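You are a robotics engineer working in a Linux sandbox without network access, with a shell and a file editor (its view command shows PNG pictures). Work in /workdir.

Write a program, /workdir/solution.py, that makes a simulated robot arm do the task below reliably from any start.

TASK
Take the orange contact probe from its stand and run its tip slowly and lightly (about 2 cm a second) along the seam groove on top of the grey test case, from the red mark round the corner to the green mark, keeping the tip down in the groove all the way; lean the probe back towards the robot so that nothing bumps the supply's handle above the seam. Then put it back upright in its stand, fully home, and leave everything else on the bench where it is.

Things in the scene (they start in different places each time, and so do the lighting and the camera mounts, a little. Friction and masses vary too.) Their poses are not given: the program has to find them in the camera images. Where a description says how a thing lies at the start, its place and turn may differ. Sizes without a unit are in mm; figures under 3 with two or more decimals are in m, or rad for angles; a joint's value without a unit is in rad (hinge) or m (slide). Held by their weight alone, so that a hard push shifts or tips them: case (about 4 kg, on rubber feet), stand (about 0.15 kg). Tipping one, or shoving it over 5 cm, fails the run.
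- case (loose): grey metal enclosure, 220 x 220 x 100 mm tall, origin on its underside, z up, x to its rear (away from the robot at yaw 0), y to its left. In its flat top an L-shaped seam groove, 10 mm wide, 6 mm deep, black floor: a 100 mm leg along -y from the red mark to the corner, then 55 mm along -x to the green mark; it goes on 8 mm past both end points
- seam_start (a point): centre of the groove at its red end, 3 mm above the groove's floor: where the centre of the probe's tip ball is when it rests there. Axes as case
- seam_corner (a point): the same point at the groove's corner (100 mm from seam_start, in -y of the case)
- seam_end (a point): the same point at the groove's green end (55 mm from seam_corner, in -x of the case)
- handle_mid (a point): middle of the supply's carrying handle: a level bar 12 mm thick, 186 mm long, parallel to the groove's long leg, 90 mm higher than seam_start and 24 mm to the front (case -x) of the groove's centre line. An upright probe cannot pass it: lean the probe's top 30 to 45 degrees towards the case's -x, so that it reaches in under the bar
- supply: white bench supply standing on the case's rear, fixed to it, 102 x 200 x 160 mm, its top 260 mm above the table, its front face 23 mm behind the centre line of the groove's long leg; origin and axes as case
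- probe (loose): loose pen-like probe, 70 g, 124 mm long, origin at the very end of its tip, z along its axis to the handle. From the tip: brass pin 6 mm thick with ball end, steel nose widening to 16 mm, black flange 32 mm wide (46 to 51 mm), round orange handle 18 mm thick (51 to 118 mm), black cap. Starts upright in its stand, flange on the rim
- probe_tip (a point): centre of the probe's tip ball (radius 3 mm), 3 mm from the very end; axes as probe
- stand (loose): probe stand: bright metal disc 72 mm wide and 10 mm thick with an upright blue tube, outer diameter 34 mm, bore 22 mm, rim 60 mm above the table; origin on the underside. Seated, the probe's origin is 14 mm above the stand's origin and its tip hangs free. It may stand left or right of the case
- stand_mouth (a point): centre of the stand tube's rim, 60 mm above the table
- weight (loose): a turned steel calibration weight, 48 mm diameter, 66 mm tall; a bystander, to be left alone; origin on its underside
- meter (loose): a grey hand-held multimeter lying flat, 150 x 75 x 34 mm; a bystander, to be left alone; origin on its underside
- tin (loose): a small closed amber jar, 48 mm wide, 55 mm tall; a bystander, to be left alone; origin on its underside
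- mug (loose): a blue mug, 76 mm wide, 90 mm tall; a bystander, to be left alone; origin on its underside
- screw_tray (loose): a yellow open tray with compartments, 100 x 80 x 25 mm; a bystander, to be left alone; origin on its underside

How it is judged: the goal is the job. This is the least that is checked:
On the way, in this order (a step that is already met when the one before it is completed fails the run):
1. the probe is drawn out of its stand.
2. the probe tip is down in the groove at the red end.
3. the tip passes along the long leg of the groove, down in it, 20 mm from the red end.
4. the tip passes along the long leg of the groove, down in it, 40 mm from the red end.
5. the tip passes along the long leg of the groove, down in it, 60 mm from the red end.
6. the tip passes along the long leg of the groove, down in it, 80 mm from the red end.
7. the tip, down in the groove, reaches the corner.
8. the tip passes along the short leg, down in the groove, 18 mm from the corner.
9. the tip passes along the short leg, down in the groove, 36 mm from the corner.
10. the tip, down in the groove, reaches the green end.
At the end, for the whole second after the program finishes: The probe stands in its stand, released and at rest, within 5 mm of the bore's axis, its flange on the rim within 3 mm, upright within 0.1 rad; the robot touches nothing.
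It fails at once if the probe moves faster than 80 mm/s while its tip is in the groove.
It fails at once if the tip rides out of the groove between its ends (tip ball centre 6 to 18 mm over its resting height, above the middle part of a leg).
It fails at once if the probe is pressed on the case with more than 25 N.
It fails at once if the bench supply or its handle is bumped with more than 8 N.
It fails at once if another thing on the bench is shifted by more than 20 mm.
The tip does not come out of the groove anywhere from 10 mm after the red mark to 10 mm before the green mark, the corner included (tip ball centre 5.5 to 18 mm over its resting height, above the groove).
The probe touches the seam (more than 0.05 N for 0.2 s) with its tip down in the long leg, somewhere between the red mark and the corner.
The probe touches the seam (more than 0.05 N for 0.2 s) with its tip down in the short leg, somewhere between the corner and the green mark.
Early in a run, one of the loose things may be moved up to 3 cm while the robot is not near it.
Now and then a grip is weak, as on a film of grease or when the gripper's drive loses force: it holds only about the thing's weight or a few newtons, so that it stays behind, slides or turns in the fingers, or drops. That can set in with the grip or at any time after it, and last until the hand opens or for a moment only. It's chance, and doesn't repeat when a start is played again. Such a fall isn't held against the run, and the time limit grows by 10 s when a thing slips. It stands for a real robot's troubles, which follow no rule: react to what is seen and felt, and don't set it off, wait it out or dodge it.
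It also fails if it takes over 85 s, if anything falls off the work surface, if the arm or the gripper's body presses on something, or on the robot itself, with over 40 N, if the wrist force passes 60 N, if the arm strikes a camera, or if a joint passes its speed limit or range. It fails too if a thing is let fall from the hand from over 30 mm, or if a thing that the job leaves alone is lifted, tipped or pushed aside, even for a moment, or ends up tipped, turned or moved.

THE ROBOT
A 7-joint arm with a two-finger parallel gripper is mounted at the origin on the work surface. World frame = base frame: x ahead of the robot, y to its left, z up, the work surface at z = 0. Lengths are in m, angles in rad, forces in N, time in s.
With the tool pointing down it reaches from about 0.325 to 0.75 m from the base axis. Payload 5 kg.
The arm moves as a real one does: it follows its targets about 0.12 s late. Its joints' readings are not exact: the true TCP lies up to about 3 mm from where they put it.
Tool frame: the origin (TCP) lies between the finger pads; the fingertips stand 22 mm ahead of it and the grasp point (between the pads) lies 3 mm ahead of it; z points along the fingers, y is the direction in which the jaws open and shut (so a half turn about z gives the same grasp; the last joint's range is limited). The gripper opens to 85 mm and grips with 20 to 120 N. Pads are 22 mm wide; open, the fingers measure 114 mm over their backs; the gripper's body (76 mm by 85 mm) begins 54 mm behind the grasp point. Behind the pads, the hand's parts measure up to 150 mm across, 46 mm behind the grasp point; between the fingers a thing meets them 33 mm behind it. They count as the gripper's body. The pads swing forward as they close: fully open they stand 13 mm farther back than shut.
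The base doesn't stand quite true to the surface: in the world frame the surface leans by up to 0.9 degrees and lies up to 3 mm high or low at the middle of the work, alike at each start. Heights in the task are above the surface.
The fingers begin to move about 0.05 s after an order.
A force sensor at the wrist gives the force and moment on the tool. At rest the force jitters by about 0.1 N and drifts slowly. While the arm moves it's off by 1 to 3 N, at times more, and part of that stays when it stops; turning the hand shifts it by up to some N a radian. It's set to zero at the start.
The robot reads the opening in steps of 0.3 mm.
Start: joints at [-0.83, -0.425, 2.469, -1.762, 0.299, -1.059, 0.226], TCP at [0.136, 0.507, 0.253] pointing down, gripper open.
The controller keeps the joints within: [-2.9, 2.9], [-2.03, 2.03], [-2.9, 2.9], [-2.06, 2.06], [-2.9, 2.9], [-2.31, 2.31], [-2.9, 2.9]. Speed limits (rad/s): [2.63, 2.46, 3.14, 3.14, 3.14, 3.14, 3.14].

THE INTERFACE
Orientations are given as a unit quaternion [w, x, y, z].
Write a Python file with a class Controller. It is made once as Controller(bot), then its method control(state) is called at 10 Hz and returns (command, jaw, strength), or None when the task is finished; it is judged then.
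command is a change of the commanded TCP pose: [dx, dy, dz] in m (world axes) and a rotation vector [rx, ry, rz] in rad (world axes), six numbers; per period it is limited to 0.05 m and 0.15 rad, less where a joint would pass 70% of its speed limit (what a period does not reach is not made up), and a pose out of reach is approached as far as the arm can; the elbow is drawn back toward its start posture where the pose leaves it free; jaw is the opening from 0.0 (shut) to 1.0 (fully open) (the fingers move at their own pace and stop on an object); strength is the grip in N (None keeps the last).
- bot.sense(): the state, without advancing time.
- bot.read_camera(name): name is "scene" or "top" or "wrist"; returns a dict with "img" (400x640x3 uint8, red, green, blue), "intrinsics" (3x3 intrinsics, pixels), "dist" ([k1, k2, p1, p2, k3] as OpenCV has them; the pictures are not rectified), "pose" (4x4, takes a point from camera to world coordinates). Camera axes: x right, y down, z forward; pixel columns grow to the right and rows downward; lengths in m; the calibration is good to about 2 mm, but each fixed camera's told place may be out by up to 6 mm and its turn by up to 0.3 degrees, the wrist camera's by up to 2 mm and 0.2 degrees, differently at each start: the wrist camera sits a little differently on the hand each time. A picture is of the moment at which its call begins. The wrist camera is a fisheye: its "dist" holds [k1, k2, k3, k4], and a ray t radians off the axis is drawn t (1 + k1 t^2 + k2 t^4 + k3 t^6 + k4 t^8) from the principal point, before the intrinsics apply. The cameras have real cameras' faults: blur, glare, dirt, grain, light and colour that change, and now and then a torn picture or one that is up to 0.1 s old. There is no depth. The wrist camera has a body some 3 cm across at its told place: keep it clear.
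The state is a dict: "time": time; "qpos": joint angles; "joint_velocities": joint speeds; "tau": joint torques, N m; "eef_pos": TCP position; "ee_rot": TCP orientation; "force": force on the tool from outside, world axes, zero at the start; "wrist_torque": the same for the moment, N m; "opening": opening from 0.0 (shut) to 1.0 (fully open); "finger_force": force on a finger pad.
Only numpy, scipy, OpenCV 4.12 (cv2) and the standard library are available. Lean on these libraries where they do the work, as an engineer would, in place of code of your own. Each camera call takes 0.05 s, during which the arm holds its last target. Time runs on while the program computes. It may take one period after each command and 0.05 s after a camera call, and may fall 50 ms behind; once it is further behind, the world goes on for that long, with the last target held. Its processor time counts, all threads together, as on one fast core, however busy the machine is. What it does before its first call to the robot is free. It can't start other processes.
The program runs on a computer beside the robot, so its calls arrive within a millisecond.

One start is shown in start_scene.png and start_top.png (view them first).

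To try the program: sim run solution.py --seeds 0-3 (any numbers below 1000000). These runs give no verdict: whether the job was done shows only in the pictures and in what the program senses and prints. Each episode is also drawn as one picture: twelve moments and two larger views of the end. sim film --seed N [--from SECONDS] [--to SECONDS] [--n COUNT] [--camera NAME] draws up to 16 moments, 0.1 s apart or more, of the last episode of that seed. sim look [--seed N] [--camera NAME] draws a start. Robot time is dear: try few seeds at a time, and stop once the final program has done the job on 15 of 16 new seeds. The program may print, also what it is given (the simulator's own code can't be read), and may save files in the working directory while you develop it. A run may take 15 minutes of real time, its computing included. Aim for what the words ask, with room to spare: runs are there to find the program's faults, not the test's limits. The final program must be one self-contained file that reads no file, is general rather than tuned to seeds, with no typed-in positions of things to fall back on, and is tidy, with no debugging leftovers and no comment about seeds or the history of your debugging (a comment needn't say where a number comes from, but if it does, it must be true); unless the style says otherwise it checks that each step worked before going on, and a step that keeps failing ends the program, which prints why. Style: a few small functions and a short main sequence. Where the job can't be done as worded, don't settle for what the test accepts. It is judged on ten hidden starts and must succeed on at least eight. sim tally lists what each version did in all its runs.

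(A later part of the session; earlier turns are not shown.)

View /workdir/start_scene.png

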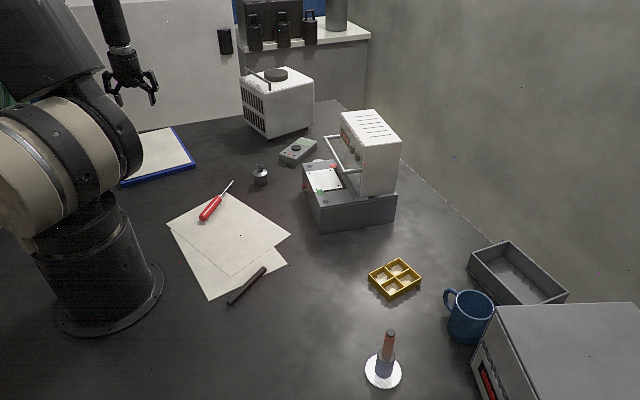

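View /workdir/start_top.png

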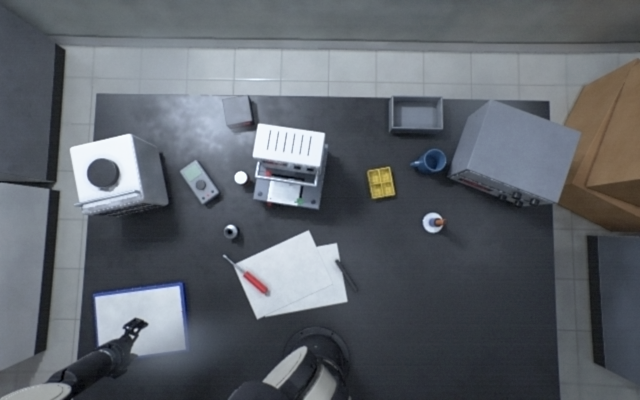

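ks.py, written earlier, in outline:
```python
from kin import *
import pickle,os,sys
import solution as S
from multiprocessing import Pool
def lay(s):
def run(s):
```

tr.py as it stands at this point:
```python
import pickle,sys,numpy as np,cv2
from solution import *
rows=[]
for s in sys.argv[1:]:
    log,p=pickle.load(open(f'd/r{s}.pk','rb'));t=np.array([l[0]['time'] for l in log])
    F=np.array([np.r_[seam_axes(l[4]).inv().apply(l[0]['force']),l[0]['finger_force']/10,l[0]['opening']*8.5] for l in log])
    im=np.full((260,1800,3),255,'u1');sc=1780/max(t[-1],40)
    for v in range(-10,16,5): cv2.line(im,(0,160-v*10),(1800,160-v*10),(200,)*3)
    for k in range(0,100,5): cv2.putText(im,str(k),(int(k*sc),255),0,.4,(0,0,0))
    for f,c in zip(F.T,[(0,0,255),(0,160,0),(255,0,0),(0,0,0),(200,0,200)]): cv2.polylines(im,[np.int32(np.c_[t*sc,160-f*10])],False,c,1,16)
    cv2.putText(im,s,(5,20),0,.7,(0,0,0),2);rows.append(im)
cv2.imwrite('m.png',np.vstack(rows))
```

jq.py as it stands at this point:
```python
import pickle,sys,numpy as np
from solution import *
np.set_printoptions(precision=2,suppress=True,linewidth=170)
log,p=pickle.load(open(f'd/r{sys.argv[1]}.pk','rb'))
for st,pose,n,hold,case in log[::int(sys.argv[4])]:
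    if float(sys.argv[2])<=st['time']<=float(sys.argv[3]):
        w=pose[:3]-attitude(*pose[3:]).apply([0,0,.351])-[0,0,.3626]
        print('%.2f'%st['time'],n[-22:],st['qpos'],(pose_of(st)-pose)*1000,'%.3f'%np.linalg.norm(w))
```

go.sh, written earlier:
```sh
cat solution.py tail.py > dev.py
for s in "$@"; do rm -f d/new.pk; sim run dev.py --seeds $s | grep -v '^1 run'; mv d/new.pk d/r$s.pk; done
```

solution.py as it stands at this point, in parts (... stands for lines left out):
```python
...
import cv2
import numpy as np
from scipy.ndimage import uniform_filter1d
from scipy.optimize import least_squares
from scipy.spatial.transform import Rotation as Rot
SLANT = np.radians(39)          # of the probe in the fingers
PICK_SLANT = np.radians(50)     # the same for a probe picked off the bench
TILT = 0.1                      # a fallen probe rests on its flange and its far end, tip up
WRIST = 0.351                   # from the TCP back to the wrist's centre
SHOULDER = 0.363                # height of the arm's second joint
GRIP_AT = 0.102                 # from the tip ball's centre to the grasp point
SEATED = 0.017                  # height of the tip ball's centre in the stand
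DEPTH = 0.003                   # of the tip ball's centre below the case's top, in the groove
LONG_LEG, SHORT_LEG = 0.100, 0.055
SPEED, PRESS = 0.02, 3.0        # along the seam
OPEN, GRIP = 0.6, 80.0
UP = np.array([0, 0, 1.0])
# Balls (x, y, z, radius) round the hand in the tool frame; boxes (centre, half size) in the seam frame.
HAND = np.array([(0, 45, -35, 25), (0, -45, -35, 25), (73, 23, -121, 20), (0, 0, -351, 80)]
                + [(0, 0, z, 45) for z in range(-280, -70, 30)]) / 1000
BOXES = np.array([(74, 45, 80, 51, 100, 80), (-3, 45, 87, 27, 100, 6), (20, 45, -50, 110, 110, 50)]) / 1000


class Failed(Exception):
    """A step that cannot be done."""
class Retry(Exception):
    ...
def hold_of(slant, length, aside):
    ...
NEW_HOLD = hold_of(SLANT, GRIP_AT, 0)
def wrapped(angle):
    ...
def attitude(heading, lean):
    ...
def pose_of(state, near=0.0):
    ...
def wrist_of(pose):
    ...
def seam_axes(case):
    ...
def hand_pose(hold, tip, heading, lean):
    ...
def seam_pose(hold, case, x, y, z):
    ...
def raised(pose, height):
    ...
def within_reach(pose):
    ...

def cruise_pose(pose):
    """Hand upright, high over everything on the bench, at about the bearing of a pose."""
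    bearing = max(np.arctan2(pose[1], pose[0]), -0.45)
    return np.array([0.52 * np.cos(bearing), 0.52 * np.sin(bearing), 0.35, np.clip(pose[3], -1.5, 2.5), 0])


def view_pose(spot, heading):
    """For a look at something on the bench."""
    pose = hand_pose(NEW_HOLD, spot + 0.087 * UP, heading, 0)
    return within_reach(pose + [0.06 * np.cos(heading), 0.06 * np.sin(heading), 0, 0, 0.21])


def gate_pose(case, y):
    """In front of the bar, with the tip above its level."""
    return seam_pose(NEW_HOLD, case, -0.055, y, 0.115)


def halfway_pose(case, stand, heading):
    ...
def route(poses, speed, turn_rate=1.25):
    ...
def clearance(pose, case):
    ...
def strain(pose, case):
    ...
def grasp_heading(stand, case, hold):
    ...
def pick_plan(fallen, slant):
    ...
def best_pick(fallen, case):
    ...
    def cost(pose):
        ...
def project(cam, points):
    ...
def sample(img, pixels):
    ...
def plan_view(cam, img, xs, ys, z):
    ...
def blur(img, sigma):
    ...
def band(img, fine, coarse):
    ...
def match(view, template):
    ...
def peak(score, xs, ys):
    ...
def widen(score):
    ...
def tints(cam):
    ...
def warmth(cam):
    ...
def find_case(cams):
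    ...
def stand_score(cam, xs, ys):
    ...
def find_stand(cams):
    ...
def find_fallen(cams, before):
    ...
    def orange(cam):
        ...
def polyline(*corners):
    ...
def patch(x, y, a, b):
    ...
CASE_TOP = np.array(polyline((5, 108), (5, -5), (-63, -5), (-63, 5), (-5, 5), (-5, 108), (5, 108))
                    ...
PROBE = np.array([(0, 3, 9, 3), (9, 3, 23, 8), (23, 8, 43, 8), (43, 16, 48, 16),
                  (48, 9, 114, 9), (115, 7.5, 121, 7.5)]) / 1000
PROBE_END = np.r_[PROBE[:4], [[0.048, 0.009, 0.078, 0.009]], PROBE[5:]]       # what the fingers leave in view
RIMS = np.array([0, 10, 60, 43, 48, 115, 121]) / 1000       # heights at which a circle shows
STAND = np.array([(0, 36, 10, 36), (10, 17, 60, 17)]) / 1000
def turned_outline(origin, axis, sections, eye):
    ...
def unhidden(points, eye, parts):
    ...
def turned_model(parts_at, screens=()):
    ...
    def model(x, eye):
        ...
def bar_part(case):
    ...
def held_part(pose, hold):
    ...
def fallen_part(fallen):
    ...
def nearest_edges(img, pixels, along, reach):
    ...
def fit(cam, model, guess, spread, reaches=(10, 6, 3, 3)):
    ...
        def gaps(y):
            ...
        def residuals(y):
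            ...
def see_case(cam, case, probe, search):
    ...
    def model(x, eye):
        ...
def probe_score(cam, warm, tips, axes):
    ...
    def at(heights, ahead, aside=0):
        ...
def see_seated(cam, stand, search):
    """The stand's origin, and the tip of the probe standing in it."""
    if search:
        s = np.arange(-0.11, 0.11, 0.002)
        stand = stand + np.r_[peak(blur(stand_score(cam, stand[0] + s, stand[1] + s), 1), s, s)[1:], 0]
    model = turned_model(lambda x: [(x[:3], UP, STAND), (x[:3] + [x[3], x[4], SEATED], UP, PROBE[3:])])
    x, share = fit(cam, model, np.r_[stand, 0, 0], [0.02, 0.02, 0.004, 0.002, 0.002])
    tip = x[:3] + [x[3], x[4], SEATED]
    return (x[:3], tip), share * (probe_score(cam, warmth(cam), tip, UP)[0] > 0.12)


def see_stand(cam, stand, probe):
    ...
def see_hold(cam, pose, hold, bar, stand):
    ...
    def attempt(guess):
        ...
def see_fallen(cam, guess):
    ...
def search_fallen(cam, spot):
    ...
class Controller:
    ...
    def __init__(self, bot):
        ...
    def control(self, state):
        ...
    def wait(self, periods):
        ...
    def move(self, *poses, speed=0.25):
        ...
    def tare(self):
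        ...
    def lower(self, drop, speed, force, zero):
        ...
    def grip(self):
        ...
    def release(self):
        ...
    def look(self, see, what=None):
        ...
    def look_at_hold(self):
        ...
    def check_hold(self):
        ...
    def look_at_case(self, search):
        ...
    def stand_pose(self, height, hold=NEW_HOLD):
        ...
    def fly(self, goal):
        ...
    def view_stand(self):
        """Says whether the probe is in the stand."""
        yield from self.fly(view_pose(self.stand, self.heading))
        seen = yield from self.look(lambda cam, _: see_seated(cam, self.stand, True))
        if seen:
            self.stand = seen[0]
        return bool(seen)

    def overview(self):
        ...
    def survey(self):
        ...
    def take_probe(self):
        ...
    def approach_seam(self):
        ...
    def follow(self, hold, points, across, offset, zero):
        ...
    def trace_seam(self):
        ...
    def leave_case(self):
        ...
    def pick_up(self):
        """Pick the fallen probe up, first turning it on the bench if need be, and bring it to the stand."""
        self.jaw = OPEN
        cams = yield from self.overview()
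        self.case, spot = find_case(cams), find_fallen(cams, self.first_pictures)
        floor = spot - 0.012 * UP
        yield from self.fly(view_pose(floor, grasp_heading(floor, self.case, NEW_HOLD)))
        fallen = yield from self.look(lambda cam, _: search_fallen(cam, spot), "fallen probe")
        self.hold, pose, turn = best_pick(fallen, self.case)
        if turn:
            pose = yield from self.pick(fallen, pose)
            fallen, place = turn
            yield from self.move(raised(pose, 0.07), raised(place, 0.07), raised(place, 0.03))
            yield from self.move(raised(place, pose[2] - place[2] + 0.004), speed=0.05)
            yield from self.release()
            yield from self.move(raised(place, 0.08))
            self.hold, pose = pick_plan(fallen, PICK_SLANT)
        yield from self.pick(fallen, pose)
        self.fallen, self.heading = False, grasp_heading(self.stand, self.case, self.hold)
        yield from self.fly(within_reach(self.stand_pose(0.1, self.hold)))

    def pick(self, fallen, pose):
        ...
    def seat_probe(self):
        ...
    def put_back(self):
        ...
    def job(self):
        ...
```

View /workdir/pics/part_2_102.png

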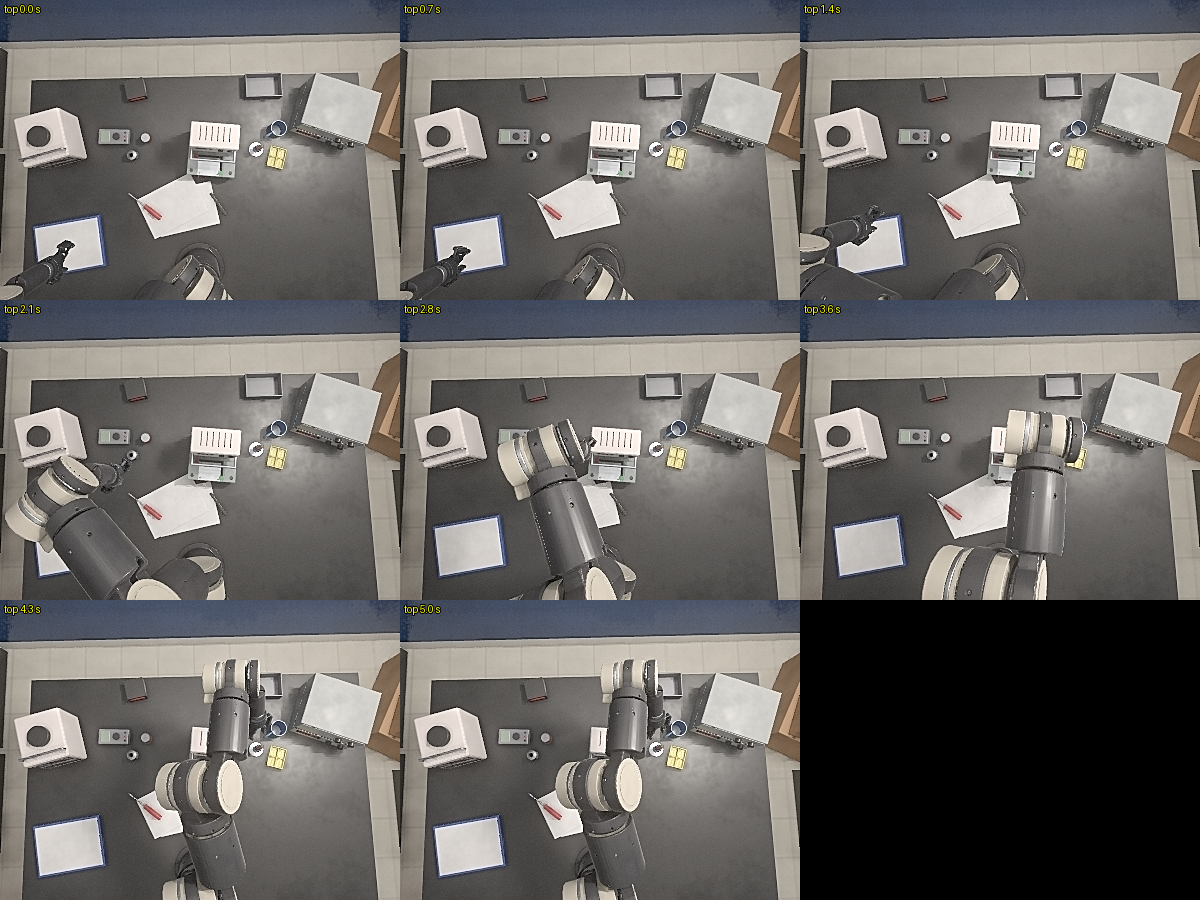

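```bash
cd /workdir && python3 - <<'F'
import pickle,numpy as np,itertools
from solution import *
log,p=pickle.load(open('d/r102.pk','rb'))
case=log[5][4];ims=[]
for n,st,c,i in p[:4]:
    im=cv2.resize(np.ascontiguousarray(c['img'][...,::-1]),None,fx=3,fy=3,interpolation=cv2.INTER_CUBIC)
    if n=='wrist': im=cv2.convertScaleAbs(im,alpha=1.5)
    for b in BOXES:
        C=np.array(list(itertools.product([-1,1],repeat=3)))
        for a,d in itertools.combinations(C,2):
            if (a!=d).sum()==1:
                P=case[:3]+seam_axes(case).apply(b[:3]+b[3:]*np.linspace(a,d,30))
                ok=((P-c['pose'][:3,3])@c['pose'][:3,2])>0.01
                for u in project(c,P)[ok]: cv2.circle(im,tuple(np.int32(u*3+1)),1,(0,255,0),-1)
    if n!='wrist':
        u=np.int32(project(c,case[:3]+[.04,0,.05])*3); im=cv2.resize(im[max(u[1]-200,0):u[1]+200,u[0]-320:u[0]+320],(960,600))
    else: im=cv2.resize(im,(960,600),interpolation=cv2.INTER_AREA)
    ims.append(im)
cv2.imwrite('m.png',np.vstack([np.hstack(ims[:2]),np.hstack(ims[2:])]))
F
```

View /workdir/m.png

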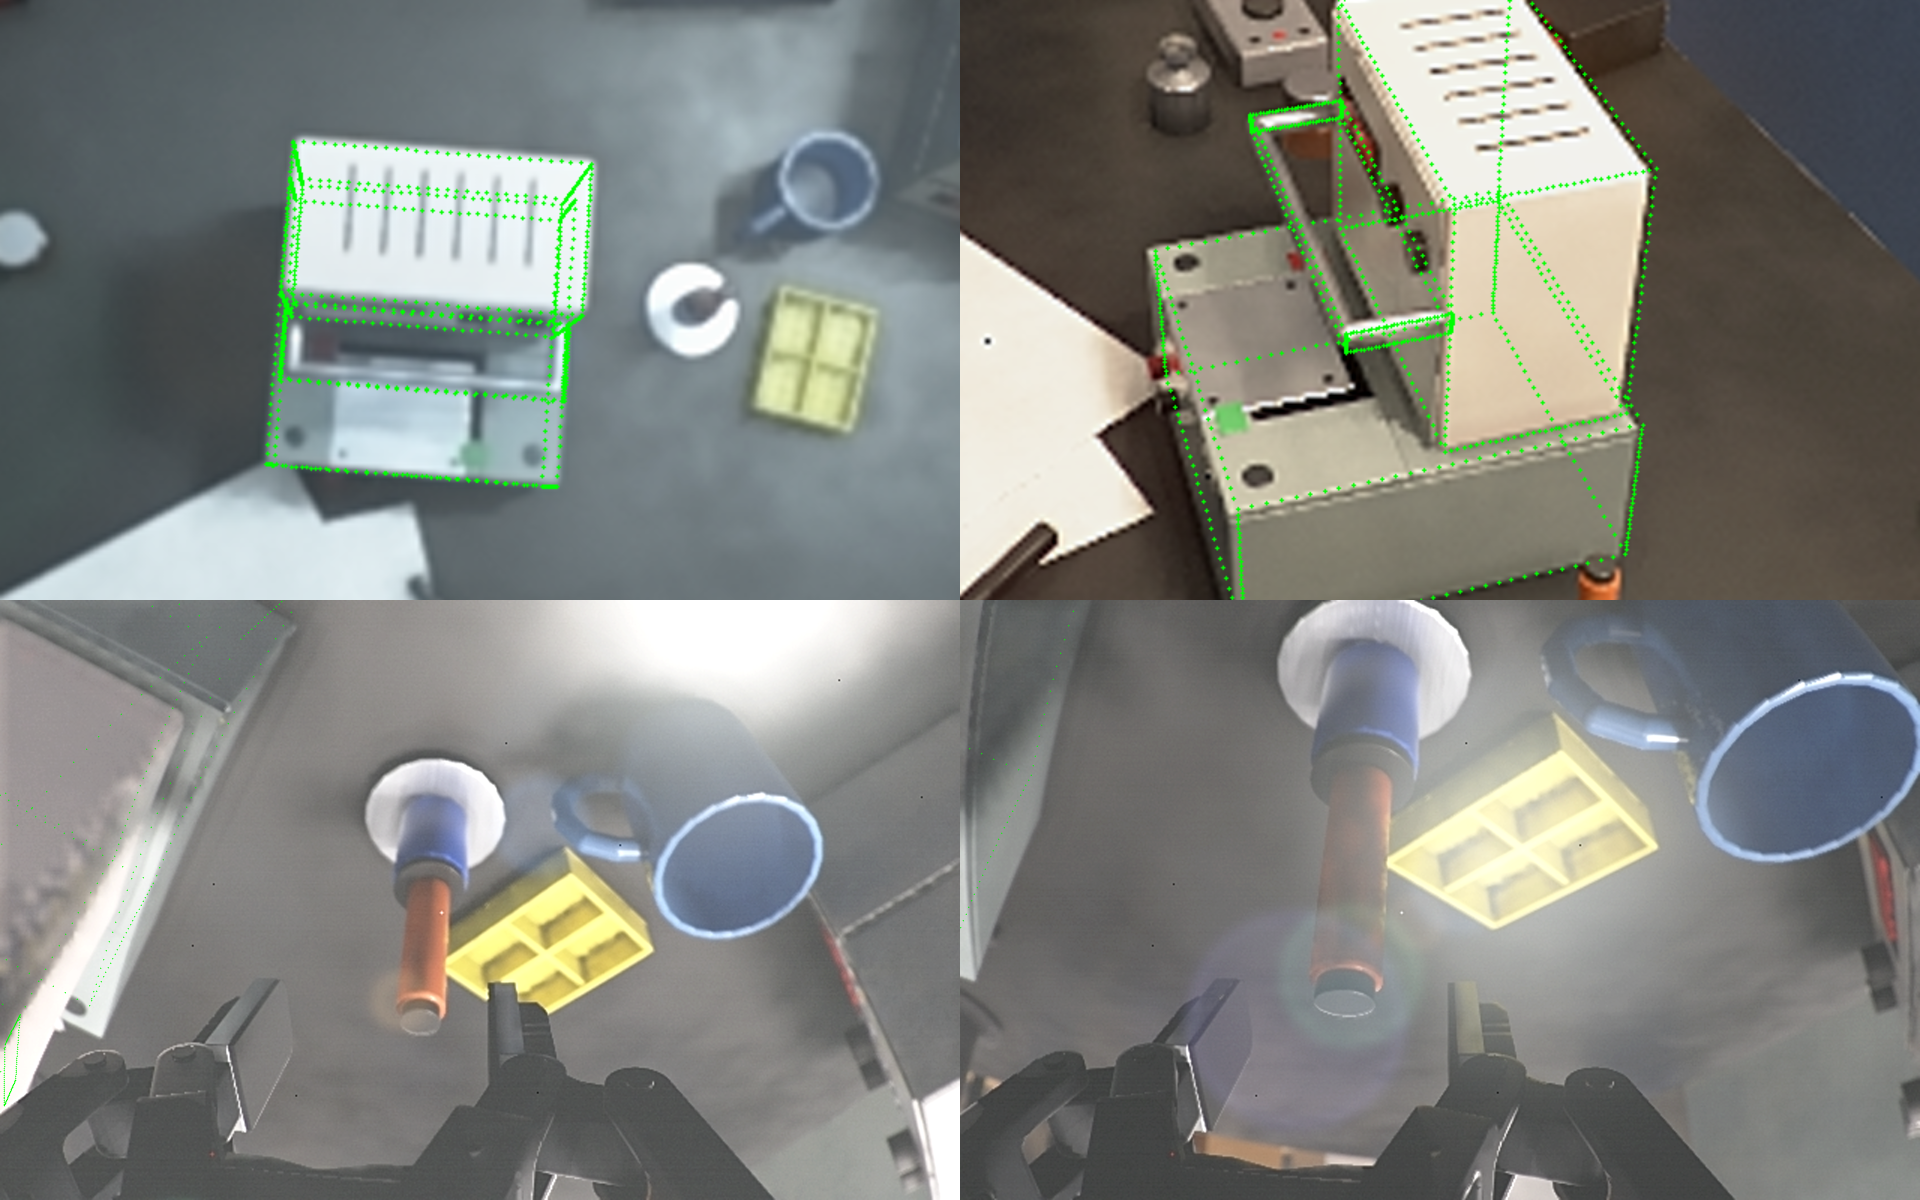

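```bash
cd /workdir && cat > mc.py <<'F'
import numpy as np,solution as S
from ks import lay
from multiprocessing import Pool
def run(s):
    cs,st=lay(s);c=S.Controller(None);c.case=cs;c.stand=st;c.heading=S.grasp_heading(st,cs,S.NEW_HOLD);c.pose=cur=np.array([.136,.507,.253,1.308,0])
    way=[]
    def mv(*p,speed=0): way.extend(p);yield
    c.move=mv;next(c.view_stand())
    hi=S.within_reach(c.stand_pose(.12))
    legs=[way,[c.stand_pose(.07),c.stand_pose(0)],[c.stand_pose(.075)],[hi,S.halfway_pose(cs,st,c.heading),S.gate_pose(cs,.07)]]
    P=[]
    for l in legs: P.append(S.route([cur]+l,.3));cur=l[-1]
    nom=[min(S.clearance(p,cs) for p in L) for L in P]
    r=np.random.default_rng(s);bad=np.zeros(4);anyb=0
    if min(nom)<.05:
      for k in range(12):
        a=k*np.pi/6;sh=r.uniform(.015,.03)*np.r_[np.cos(a),np.sin(a)]+r.normal(0,.003,2)
        b=np.array([min(S.clearance(p,cs+np.r_[sh,0,0,0,0]) for p in L)<.006 for L in P]);bad+=b/12;anyb+=b.any()/12
    return np.r_[nom,bad,anyb,st[1]>0]
if __name__=='__main__':
    A=np.array(Pool(4).map(run,range(300)));np.set_printoptions(precision=3,suppress=True)
    print('seed102',A[0]);print('pct',np.percentile(A[:,:4],[0,2,5,10,50],axis=0));print('risk',A[:,4:9].mean(0),'left',A[A[:,9]>0,4:9].mean(0))
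F
python3 mc.py
```

```text
seed102 [0.016 0.013 0.014 0.04  0.25  0.333 0.333 0.    0.333 0.   ]
pct [[0.016 0.013 0.014 0.04 ]
 [0.03  0.023 0.027 0.055]
 [0.044 0.044 0.051 0.065]
 [0.058 0.057 0.062 0.076]
 [0.124 0.114 0.118 0.107]]
risk [0.003 0.006 0.006 0.    0.006] left [0. 0. 0. 0. 0.]
```

```bash
cd /workdir && ls d | tr '\n' ' '; python3 - <<'F'
import pickle,numpy as np,glob
from solution import *
np.set_printoptions(precision=2,suppress=True,linewidth=170)
for f in sorted(glob.glob('d/[rx]*.pk')):
    try: log,p=pickle.load(open(f,'rb'))
    except Exception as e: continue
    T={round(l[0]['time'],3):l[2] for l in log};out=[]
    for n,st,c,i in p:
        nm=T.get(round(st['time'],3),'')
        if n!='wrist' or st['opening']<.5 or i['stand'] is None or np.hypot(*(st['eef_pos']-i['stand'])[:2])>.12: continue
        (s,tip),sh=see_seated(c,i['stand'],True)
        hs=lambda t:fit(c,turned_model(lambda t:[(t,UP,PROBE[4:])]),t,[.001]*3,(3,))[1]
        wrong=[hs(tip+d) for d in ([.03,0,0],[-.03,0,0],[0,.03,0],[0,-.03,0])]
        out.append('%.0fs sh%.2f col%.2f h%.2f w%.2f'%(st['time'],sh,probe_score(c,warmth(c),tip,UP)[0],hs(tip),max(wrong)))
    print(f,' | '.join(out))
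F
```

```text
ex.pk ex1.pk ex18.pk ex4.pk r1.pk r100.pk r101.pk r102.pk r103.pk r104.pk r105.pk r106.pk r11.pk r16.pk r18.pk r3.pk r4.pk r6.pk r9.pk s0.pk s1.pk s10.pk s11.pk s12.pk s13.pk s14.pk s15.pk s16.pk s17.pk s18.pk s19.pk s2.pk s20.pk s21.pk s22.pk s23.pk s3.pk s4.pk s5.pk s6.pk s7.pk s8.pk s9.pk x105.pk x11.pk d/r1.pk 5s sh0.70 col0.69 h0.89 w0.26 | 7s sh0.54 col0.45 h0.38 w0.27 | 12s sh0.51 col0.42 h0.37 w0.26 | 49s sh0.64 col0.69 h0.81 w0.23
d/r100.pk 3s sh0.72 col0.72 h0.85 w0.15 | 4s sh0.40 col0.52 h0.30 w0.22 | 42s sh0.72 col0.70 h0.89 w0.22
d/r101.pk 5s sh0.57 col0.71 h0.84 w0.25 | 6s sh0.53 col0.60 h0.71 w0.34 | 44s sh0.57 col0.64 h0.84 w0.26
d/r102.pk 5s sh0.64 col0.27 h0.82 w0.18 | 6s sh0.00 col0.04 h0.15 w0.26 | 6s sh0.00 col0.04 h0.11 w0.22 | 7s sh0.00 col0.04 h0.15 w0.23 | 7s sh0.00 col0.04 h0.12 w0.23
d/r103.pk 3s sh0.67 col0.69 h0.89 w0.36 | 4s sh0.66 col0.71 h0.85 w0.25 | 28s sh0.71 col0.38 h0.84 w0.07 | 33s sh0.79 col0.70 h0.90 w0.30 | 38s sh0.37 col0.38 h0.27 w0.40 | 54s sh0.65 col0.72 h0.82 w0.25 | 55s sh0.46 col0.66 h0.73 w0.38 | 92s sh0.69 col0.70 h0.88 w0.25
d/r104.pk 3s sh0.63 col0.68 h0.70 w0.18 | 4s sh0.48 col0.55 h0.47 w0.12 | 40s sh0.62 col0.70 h0.74 w0.22
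d/r105.pk 5s sh0.59 col0.51 h0.85 w0.40 | 6s sh0.48 col0.41 h0.40 w0.34 | 45s sh0.62 col0.50 h0.85 w0.56
d/r106.pk 3s sh0.71 col0.79 h0.85 w0.22 | 4s sh0.48 col0.42 h0.30 w0.40 | 41s sh0.71 col0.75 h0.90 w0.25
d/r11.pk 3s sh0.67 col0.68 h0.85 w0.44 | 4s sh0.60 col0.79 h0.77 w0.34 | 36s sh0.67 col0.79 h0.86 w0.38
d/r16.pk 4s sh0.65 col0.58 h0.81 w0.27 | 6s sh0.41 col0.28 h0.16 w0.34 | 36s sh0.68 col0.31 h0.70 w0.26
d/r18.pk 3s sh0.74 col0.39 h0.93 w0.23 | 5s sh0.73 col0.35 h0.85 w0.22 | 35s sh0.49 col0.35 h0.79 w0.23
d/r3.pk 6s sh0.61 col0.68 h0.85 w0.30 | 8s sh0.33 col0.43 h0.21 w0.10 | 43s sh0.64 col0.59 h0.68 w0.37
d/r4.pk 5s sh0.66 col0.74 h0.75 w0.23 | 6s sh0.38 col0.70 h0.47 w0.08 | 36s sh0.39 col0.41 h0.52 w0.14
d/r6.pk 3s sh0.61 col0.45 h0.74 w0.52 | 4s sh0.65 col0.53 h0.73 w0.52 | 36s sh0.69 col0.47 h0.81 w0.44
d/r9.pk 3s sh0.64 col0.59 h0.70 w0.22 | 4s sh0.59 col0.46 h0.70 w0.19 | 37s sh0.69 col0.38 h0.70 w0.14
d/x105.pk 6s sh0.62 col0.65 h0.85 w0.34 | 8s sh0.46 col0.44 h0.32 w0.42
d/x11.pk 3s sh0.66 col0.69 h0.84 w0.42 | 4s sh0.59 col0.82 h0.68 w0.33 | 42s sh0.67 col0.70 h0.79 w0.26 | 43s sh0.41 col0.52 h0.33 w0.15 | 80s sh0.70 col0.74 h0.85 w0.26
```

```bash
cd /workdir && python3 - <<'F'
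exec(open('ed.py').read())
rep('''    return (x[:3], tip), share * (probe_score(cam, warmth(cam), tip, UP)[0] > 0.12)
''','''    handle = fit(cam, turned_model(lambda t: [(t, UP, PROBE[4:])]), tip, [0.001] * 3, (3,))[1]
    return (x[:3], tip), share * (handle > 0.55 or probe_score(cam, warmth(cam), tip, UP)[0] > 0.12)
''')
rep('''    """The stand's origin, and the tip of the probe standing in it."""''','''    """The stand's origin and the tip of the probe, whose handle must show by its outline or its colour."""''')
between('def view_pose(','def gate_pose','''def view_pose(spot, heading, case):
    """For a look at something on the bench, stepping aside if the supply is close."""
    pose = hand_pose(NEW_HOLD, spot + 0.087 * UP, heading, 0)
    poses = [within_reach(pose + [0.06 * np.cos(heading), 0.06 * np.sin(heading) + aside, 0, 0, 0.21])
             for aside in (0, -0.02, 0.02, -0.04, 0.04)]
    return max(poses, key=lambda p: min(clearance(p, case), 0.055))


''')
rep('view_pose(self.stand, self.heading)','view_pose(self.stand, self.heading, self.case)')
rep('view_pose(floor, grasp_heading(floor, self.case, NEW_HOLD))','view_pose(floor, grasp_heading(floor, self.case, NEW_HOLD), self.case)')
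rep('HAND = np.array([(0, 45, -35, 25), (0, -45, -35, 25),','HAND = np.array([(0, 48, -38, 27), (0, -48, -38, 27),')
save()
F
python3 - <<'F'
import pickle,numpy as np,glob
from solution import *
for f in sorted(glob.glob('d/[rx]*.pk')):
    try: log,p=pickle.load(open(f,'rb'))
    except Exception as e: continue
    out=[]
    for n,st,c,i in p:
        if n!='wrist' or st['opening']<.5 or i['stand'] is None or np.hypot(*(st['eef_pos']-i['stand'])[:2])>.03: continue
        (s,tip),sh=see_seated(c,i['stand'],False)
        hs=lambda t:fit(c,turned_model(lambda t:[(t,UP,PROBE[4:])]),t,[.001]*3,(3,))[1]
        out.append('%.0fs sh%.2f col%.2f h%.2f'%(st['time'],sh,probe_score(c,warmth(c),tip,UP)[0],hs(tip)))
    print(f,' | '.join(out))
F
python3 mc.py; python3 ks.py
```

```text
d/r1.pk 7s sh0.65 col0.79 h0.68 | 12s sh0.65 col0.78 h0.70
d/r100.pk 4s sh0.67 col0.79 h0.86
d/r101.pk 6s sh0.53 col0.84 h0.71
d/r102.pk 6s sh0.58 col0.04 h0.74 | 6s sh0.59 col0.02 h0.67 | 7s sh0.55 col0.02 h0.67 | 7s sh0.58 col0.02 h0.71
d/r103.pk 4s sh0.71 col0.71 h0.85 | 33s sh0.58 col0.56 h0.78 | 38s sh0.77 col0.72 h0.86 | 55s sh0.74 col0.72 h0.88
d/r104.pk 4s sh0.63 col0.77 h0.66
d/r105.pk 6s sh0.61 col0.63 h0.71
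d/r106.pk 4s sh0.65 col0.87 h0.81
d/r11.pk 4s sh0.61 col0.79 h0.77 | 36s sh0.66 col0.79 h0.86
d/r16.pk 6s sh0.66 col0.52 h0.81 | 36s sh0.72 col0.46 h0.85
d/r18.pk 5s sh0.72 col0.35 h0.84 | 35s sh0.75 col0.43 h0.88
d/r3.pk 8s sh0.60 col0.84 h0.77
d/r4.pk 6s sh0.54 col0.85 h0.56 | 36s sh0.63 col0.76 h0.73
d/r6.pk 4s sh0.70 col0.53 h0.73 | 36s sh0.66 col0.56 h0.77
d/r9.pk 4s sh0.63 col0.59 h0.77 | 37s sh0.63 col0.46 h0.75
d/x105.pk 8s sh0.60 col0.70 h0.75
d/x11.pk 4s sh0.60 col0.82 h0.68 | 43s sh0.60 col0.79 h0.78
seed102 [0.052 0.013 0.014 0.035 0.    0.333 0.333 0.    0.333 0.   ]
pct [[0.037 0.013 0.014 0.035]
 [0.056 0.027 0.027 0.054]
 [0.059 0.048 0.05  0.064]
 [0.063 0.059 0.062 0.076]
 [0.124 0.114 0.118 0.106]]
risk [0.    0.006 0.006 0.    0.006] left [0. 0. 0. 0. 0.]
0 [ 0.56 -0.3 ] [ 0.53 -0.11] 0.55 [0.   0.28 0.12 0.44] 0.6 [12  8  0  0  0  0  0] [51 13 14 36 10 32 13] [79 30 23]
8 [ 0.5  -0.25] [ 0.59 -0.06] 0.1 [0.   0.35 0.16 0.25] 0.62 [20 20  0  0  0  2  1] [69 64 65 73 10 53 64] [120  31  24]
22 [ 0.55 -0.31] [ 0.58 -0.11] 0.5 [0.   0.32 0.13 0.45] 0.64 [9 6 0 0 0 0 0] [58 23 25 61 11 53 23] [116  29  23]
81 [ 0.54 -0.31] [ 0.61 -0.11] 0.45 [0.   0.35 0.22 0.41] 0.66 [8 7 0 0 0 0 0] [58 48 50 77 10 53 48] [110  33  27]
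83 [ 0.46 -0.28] [ 0.58 -0.15] 0.15 [0.   0.31 0.18 0.45] 0.82 [10  2  0  0  0  0  0] [36 15 17 53 11 53 15] [103  33  27]
113 [ 0.54 -0.31] [ 0.53 -0.12] 0.45 [0.   0.29 0.13 0.4 ] 0.64 [53 26  0  0  0  1  1] [59 18 19 41 11 33 18] [81 30 23]
115 [ 0.59 -0.18] [ 0.65 -0.01] 1.85 [0.43 0.29 0.   0.7 ] 1.18 [0 0 0 0 0 0 0] [47 26 26 53 11 53 26] [108  32  24]
168 [ 0.59 -0.35] [ 0.58 -0.16] 0.8 [0.   0.19 0.18 0.59] 0.63 [88 29  0  0  0  0  0] [72 21 23 56 11 53 21] [90 33 25]
```

```bash
cd /workdir && bash go.sh 102 && python3 tr.py 102 3 && python3 jq.py 102 3 9 3
```

View /workdir/m.png

```text
seed 102: ran (7.75 s, 0.25 s of it while the program computed)
  peaks (forces smoothed over 0.04 s; joint_speed as a share of its limit): {'wrist_N': 3.12, 'joint_speed': 0.58}
  printed:
    Stopped: the arm cannot reach its pose
    see_fallen  | see_case  | see_hold  | see_seated  | see_stand  | 
    hold 
seed 102 drawn, picture: /workdir/pics/film_54_102.png
3.05 ey/view_stand/fly/move [-2.03 -0.31  2.3  -1.62  0.23 -1.32 -0.5 ] [ 7.47 72.2   1.2  61.48  2.71] 0.620
3.35 ey/view_stand/fly/move [-2.22 -0.31  2.3  -1.62  0.23 -1.32 -0.61] [16.16 67.11  3.21 58.22  8.51] 0.623
3.65 ey/view_stand/fly/move [-2.45 -0.36  2.33 -1.56  0.27 -1.33 -0.73] [-21.25  47.41  27.46  26.73  80.08] 0.664
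3.95 ey/view_stand/fly/move [-2.73 -0.66  2.44 -1.27  0.33 -1.42 -0.8 ] [-49.64  27.16  48.43  -3.03 116.02] 0.742
4.25 ey/view_stand/fly/move [-2.89 -1.05  2.42 -0.84  0.44 -1.6  -0.81] [-17.95  10.57  42.01  -4.47  94.36] 0.778
4.55 ew_stand/fly/move/wait [-2.9  -1.31  2.2  -0.69  0.62 -1.67 -0.84] [ -9.92   2.1   -4.71   0.63 -11.11] 0.780
4.85 ey/view_stand/fly/move [-2.9  -1.27  2.22 -0.68  0.61 -1.67 -0.83] [-0.37  1.09  2.15  0.38  4.48] 0.775
5.15 ey/view_stand/fly/move [-2.9  -1.31  2.21 -0.68  0.62 -1.67 -0.83] [ -5.92   1.21  -7.41  -0.11 -12.27] 0.779
5.45 ew_stand/fly/move/wait [-2.9  -1.32  2.21 -0.67  0.61 -1.66 -0.83] [ -6.24   1.01  -9.82   0.32 -15.52] 0.780
5.75 ey/view_stand/fly/move [-2.9  -1.32  2.22 -0.68  0.6  -1.66 -0.82] [-2.39  0.26 -3.73  0.16 -6.15] 0.776
6.05 ey/view_stand/fly/move [-2.9  -1.31  2.21 -0.67  0.61 -1.66 -0.83] [-5.42  1.14 -5.72  0.06 -9.4 ] 0.780
6.35 ew_stand/fly/move/wait [-2.9  -1.3   2.22 -0.67  0.61 -1.66 -0.83] [-3.75  2.11  0.7   1.07  0.31] 0.780
```

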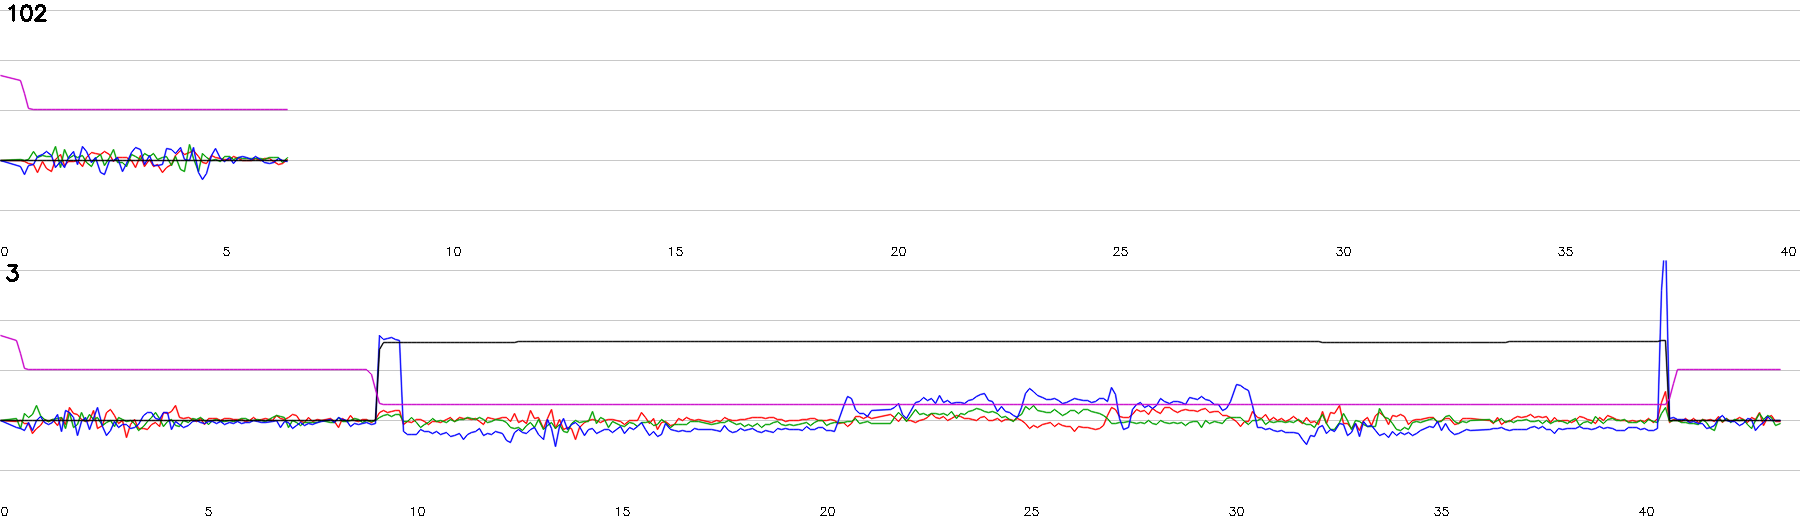

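```bash
cd /workdir && python3 - <<'F'
exec(open('ed.py').read())
between('def view_pose(','def gate_pose','''def view_pose(spot, heading, case):
    """For a look at something on the bench, standing back if the supply is close."""
    pose = hand_pose(NEW_HOLD, spot + 0.087 * UP, heading, 0)
    poses = [within_reach(pose + [d * np.cos(heading), d * np.sin(heading), 0, 0, 0.21]) for d in (0.06, 0.03, 0)]
    return max(poses, key=lambda p: min(clearance(p, case), 0.055))


''')
save()
F
python3 mc.py; python3 ks.py; bash go.sh 102 && python3 tr.py 102 && python3 jq.py 102 3 12 4
```

View /workdir/m.png

```text
seed102 [0.044 0.013 0.014 0.035 0.    0.333 0.333 0.    0.333 0.   ]
pct [[0.044 0.013 0.014 0.035]
 [0.056 0.027 0.027 0.054]
 [0.059 0.048 0.05  0.064]
 [0.066 0.059 0.062 0.076]
 [0.124 0.114 0.118 0.106]]
risk [0.    0.006 0.006 0.    0.006] left [0. 0. 0. 0. 0.]
0 [ 0.56 -0.3 ] [ 0.53 -0.11] 0.55 [0.01 0.28 0.12 0.44] 0.64 [0 0 0 0 0 0 0] [45 13 14 36 10 32 13] [79 30 23]
8 [ 0.5  -0.25] [ 0.59 -0.06] 0.1 [0.   0.34 0.16 0.25] 0.65 [0 0 0 0 0 2 1] [64 64 65 73 10 53 64] [120  31  24]
22 [ 0.55 -0.31] [ 0.58 -0.11] 0.5 [0.   0.32 0.13 0.45] 0.65 [0 0 0 0 0 0 0] [69 23 25 61 11 53 23] [116  29  23]
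83 [ 0.46 -0.28] [ 0.58 -0.15] 0.15 [0.01 0.31 0.18 0.45] 0.97 [0 0 0 0 0 0 0] [60 15 17 53 11 53 15] [103  33  27]
113 [ 0.54 -0.31] [ 0.53 -0.12] 0.45 [0.   0.34 0.13 0.4 ] 0.64 [0 0 0 0 0 1 1] [51 18 19 41 11 33 18] [81 30 23]
115 [ 0.59 -0.18] [ 0.65 -0.01] 1.85 [0.43 0.29 0.   0.7 ] 1.18 [0 0 0 0 0 0 0] [63 26 26 53 11 53 26] [118  32  24]
168 [ 0.59 -0.35] [ 0.58 -0.16] 0.8 [0.   0.32 0.18 0.59] 0.7 [0 0 0 0 0 0 0] [67 21 23 56 11 53 21] [90 33 25]
seed 102: stopped at 95.01 s: out of time (95.01 s, 5.69 s of it while the program computed)
  peaks (forces smoothed over 0.04 s; joint_speed as a share of its limit): {'wrist_N': 18.37, 'joint_speed': 0.59}
  printed:
      low see_hold (array([0.0246, 0.    , 0.0906, 0.2775]), np.float64(0.2711864406779661))
      low see_hold (array([0.017 , 0.0003, 0.0856, 0.1426]), np.float64(0.375))
      low see_hold (array([0.0184, 0.    , 0.0861, 0.1589]), np.float64(0.2857142857142857))
      low see_hold (array([0.0185, 0.0002, 0.0857, 0.1572]), np.float64(0.34545454545454546))
    Starting over: cannot make out the probe in the fingers
      low see_seated ((array([ 0.5586, -0.2983, -0.0068]), array([ 0.5595, -0.298 ,  0.0102])), np.float64(0.0))
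    Gripping again: the probe has shifted in the fingers
      low see_hold (array([ 0.0183, -0.0002,  0.0829,  0.1651]), np.float64(0.4107142857142857))
      low see_hold (array([ 0.0176, -0.    ,  0.0824,  0.158 ]), np.float64(0.3584905660377358))
      low see_hold (array([ 0.0251, -0.0003,  0.0902,  0.2908]), np.float64(0.3))
      low see_hold (array([ 0.0177, -0.0002,  0.0831,  0.1607]), np.float64(0.32727272727272727))
    Starting over: cannot make out the probe in the fingers
      low see_seated ((array([ 0.5574, -0.2969, -0.0066]), array([ 0.5583, -0.2967,  0.0104])), np.float64(0.0))
      low see_hold (array([0.019 , 0.0004, 0.0937, 0.2812]), np.float64(0.3728813559322034))
      low see_hold (array([ 0.013 , -0.0004,  0.0833,  0.1411]), np.float64(0.24528301886792453))
      low see_hold (array([0.018 , 0.0006, 0.0936, 0.2692]), np.float64(0.3275862068965517))
      low see_hold (array([ 0.0222, -0.0006,  0.0821,  0.2521]), np.float64(0.39655172413793105))
    Starting over: cannot make out the probe in the fingers
seed 102 drawn, picture: /workdir/pics/film_55_102.png
3.12 ey/view_stand/fly/move [-2.1  -0.31  2.3  -1.62  0.23 -1.32 -0.54] [12.03 71.59  1.2  61.55  2.66] 0.620
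3.52 ey/view_stand/fly/move [-2.36 -0.33  2.31 -1.6   0.25 -1.33 -0.69] [ -2.33  54.93  21.97  38.3  105.32] 0.650
3.92 ey/view_stand/fly/move [-2.71 -0.74  2.44 -1.24  0.28 -1.5  -0.77] [-30.23  23.42  59.99  -2.84 167.52] 0.738
4.33 ey/view_stand/fly/move [-2.84 -1.12  2.5  -0.92  0.27 -1.62 -0.73] [ -4.33  -1.72  12.69  -1.72 -12.8 ] 0.746
4.72 ey/view_stand/fly/move [-2.84 -1.11  2.51 -0.93  0.27 -1.59 -0.72] [0.48 0.27 1.21 0.31 2.25] 0.747
5.12 ey/view_stand/fly/move [-2.84 -1.13  2.51 -0.93  0.27 -1.58 -0.72] [-1.46 -0.09 -3.84 -0.91 -6.27] 0.746
5.53 ey/view_stand/fly/move [-2.84 -1.13  2.51 -0.94  0.27 -1.58 -0.72] [-0.49 -0.22 -1.18 -0.35 -2.11] 0.745
5.92 ey/view_stand/fly/move [-2.84 -1.13  2.51 -0.93  0.27 -1.58 -0.72] [-1.04 -0.58 -2.84 -0.01 -5.43] 0.746
6.33 take_probe/move [-2.84 -1.12  2.51 -0.93  0.27 -1.59 -0.72] [ 0.47  0.18  0.77  0.13 25.46] 0.750
6.92 take_probe/move [-2.85 -1.21  2.51 -0.82  0.25 -1.69 -0.7 ] [ 2.6   1.46 18.66  0.87 95.07] 0.774
7.33 take_probe/move [-2.86 -1.35  2.5  -0.71  0.24 -1.77 -0.66] [-2.45 -1.11  2.43 -0.73 -9.92] 0.774
7.72 take_probe/move [-2.86 -1.34  2.51 -0.71  0.24 -1.76 -0.66] [ 0.96 -0.03  4.66 -0.11  4.45] 0.774
8.29 take_probe/move [-2.86 -1.36  2.51 -0.72  0.24 -1.74 -0.66] [ 0.32  0.63 12.93  0.48  1.23] 0.773
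8.69 take_probe/move/wait [-2.86 -1.38  2.52 -0.72  0.25 -1.72 -0.65] [-0.14  0.5  -0.16  1.21 -1.9 ] 0.773
9.09 take_probe/grip/wait [-2.86 -1.38  2.52 -0.72  0.25 -1.71 -0.65] [0.19 0.03 0.35 0.21 0.48] 0.773
9.49 take_probe/grip/wait [-2.86 -1.38  2.52 -0.72  0.25 -1.71 -0.65] [0.2  0.02 0.39 0.23 0.51] 0.773
9.89 take_probe/move [-2.86 -1.38  2.52 -0.72  0.25 -1.72 -0.65] [-0.13  0.38 -7.   -0.17  0.42] 0.774
10.29 take_probe/move [-2.86 -1.37  2.51 -0.72  0.25 -1.73 -0.65] [ 0.22  0.08 -1.   -0.17  1.29] 0.774
10.69 approach_seam/move [-2.86 -1.37  2.51 -0.71  0.24 -1.74 -0.66] [ 0.09  0.02 -1.8   0.08  0.38] 0.774
11.37 approach_seam/move [-2.86 -1.35  2.51 -0.71  0.24 -1.75 -0.66] [ -0.28   0.07 -19.14   0.45  -1.79] 0.776
11.77 approach_seam/move [-2.87 -1.32  2.49 -0.68  0.24 -1.81 -0.68] [  0.5   -0.08 -10.31   0.07   2.07] 0.779
```

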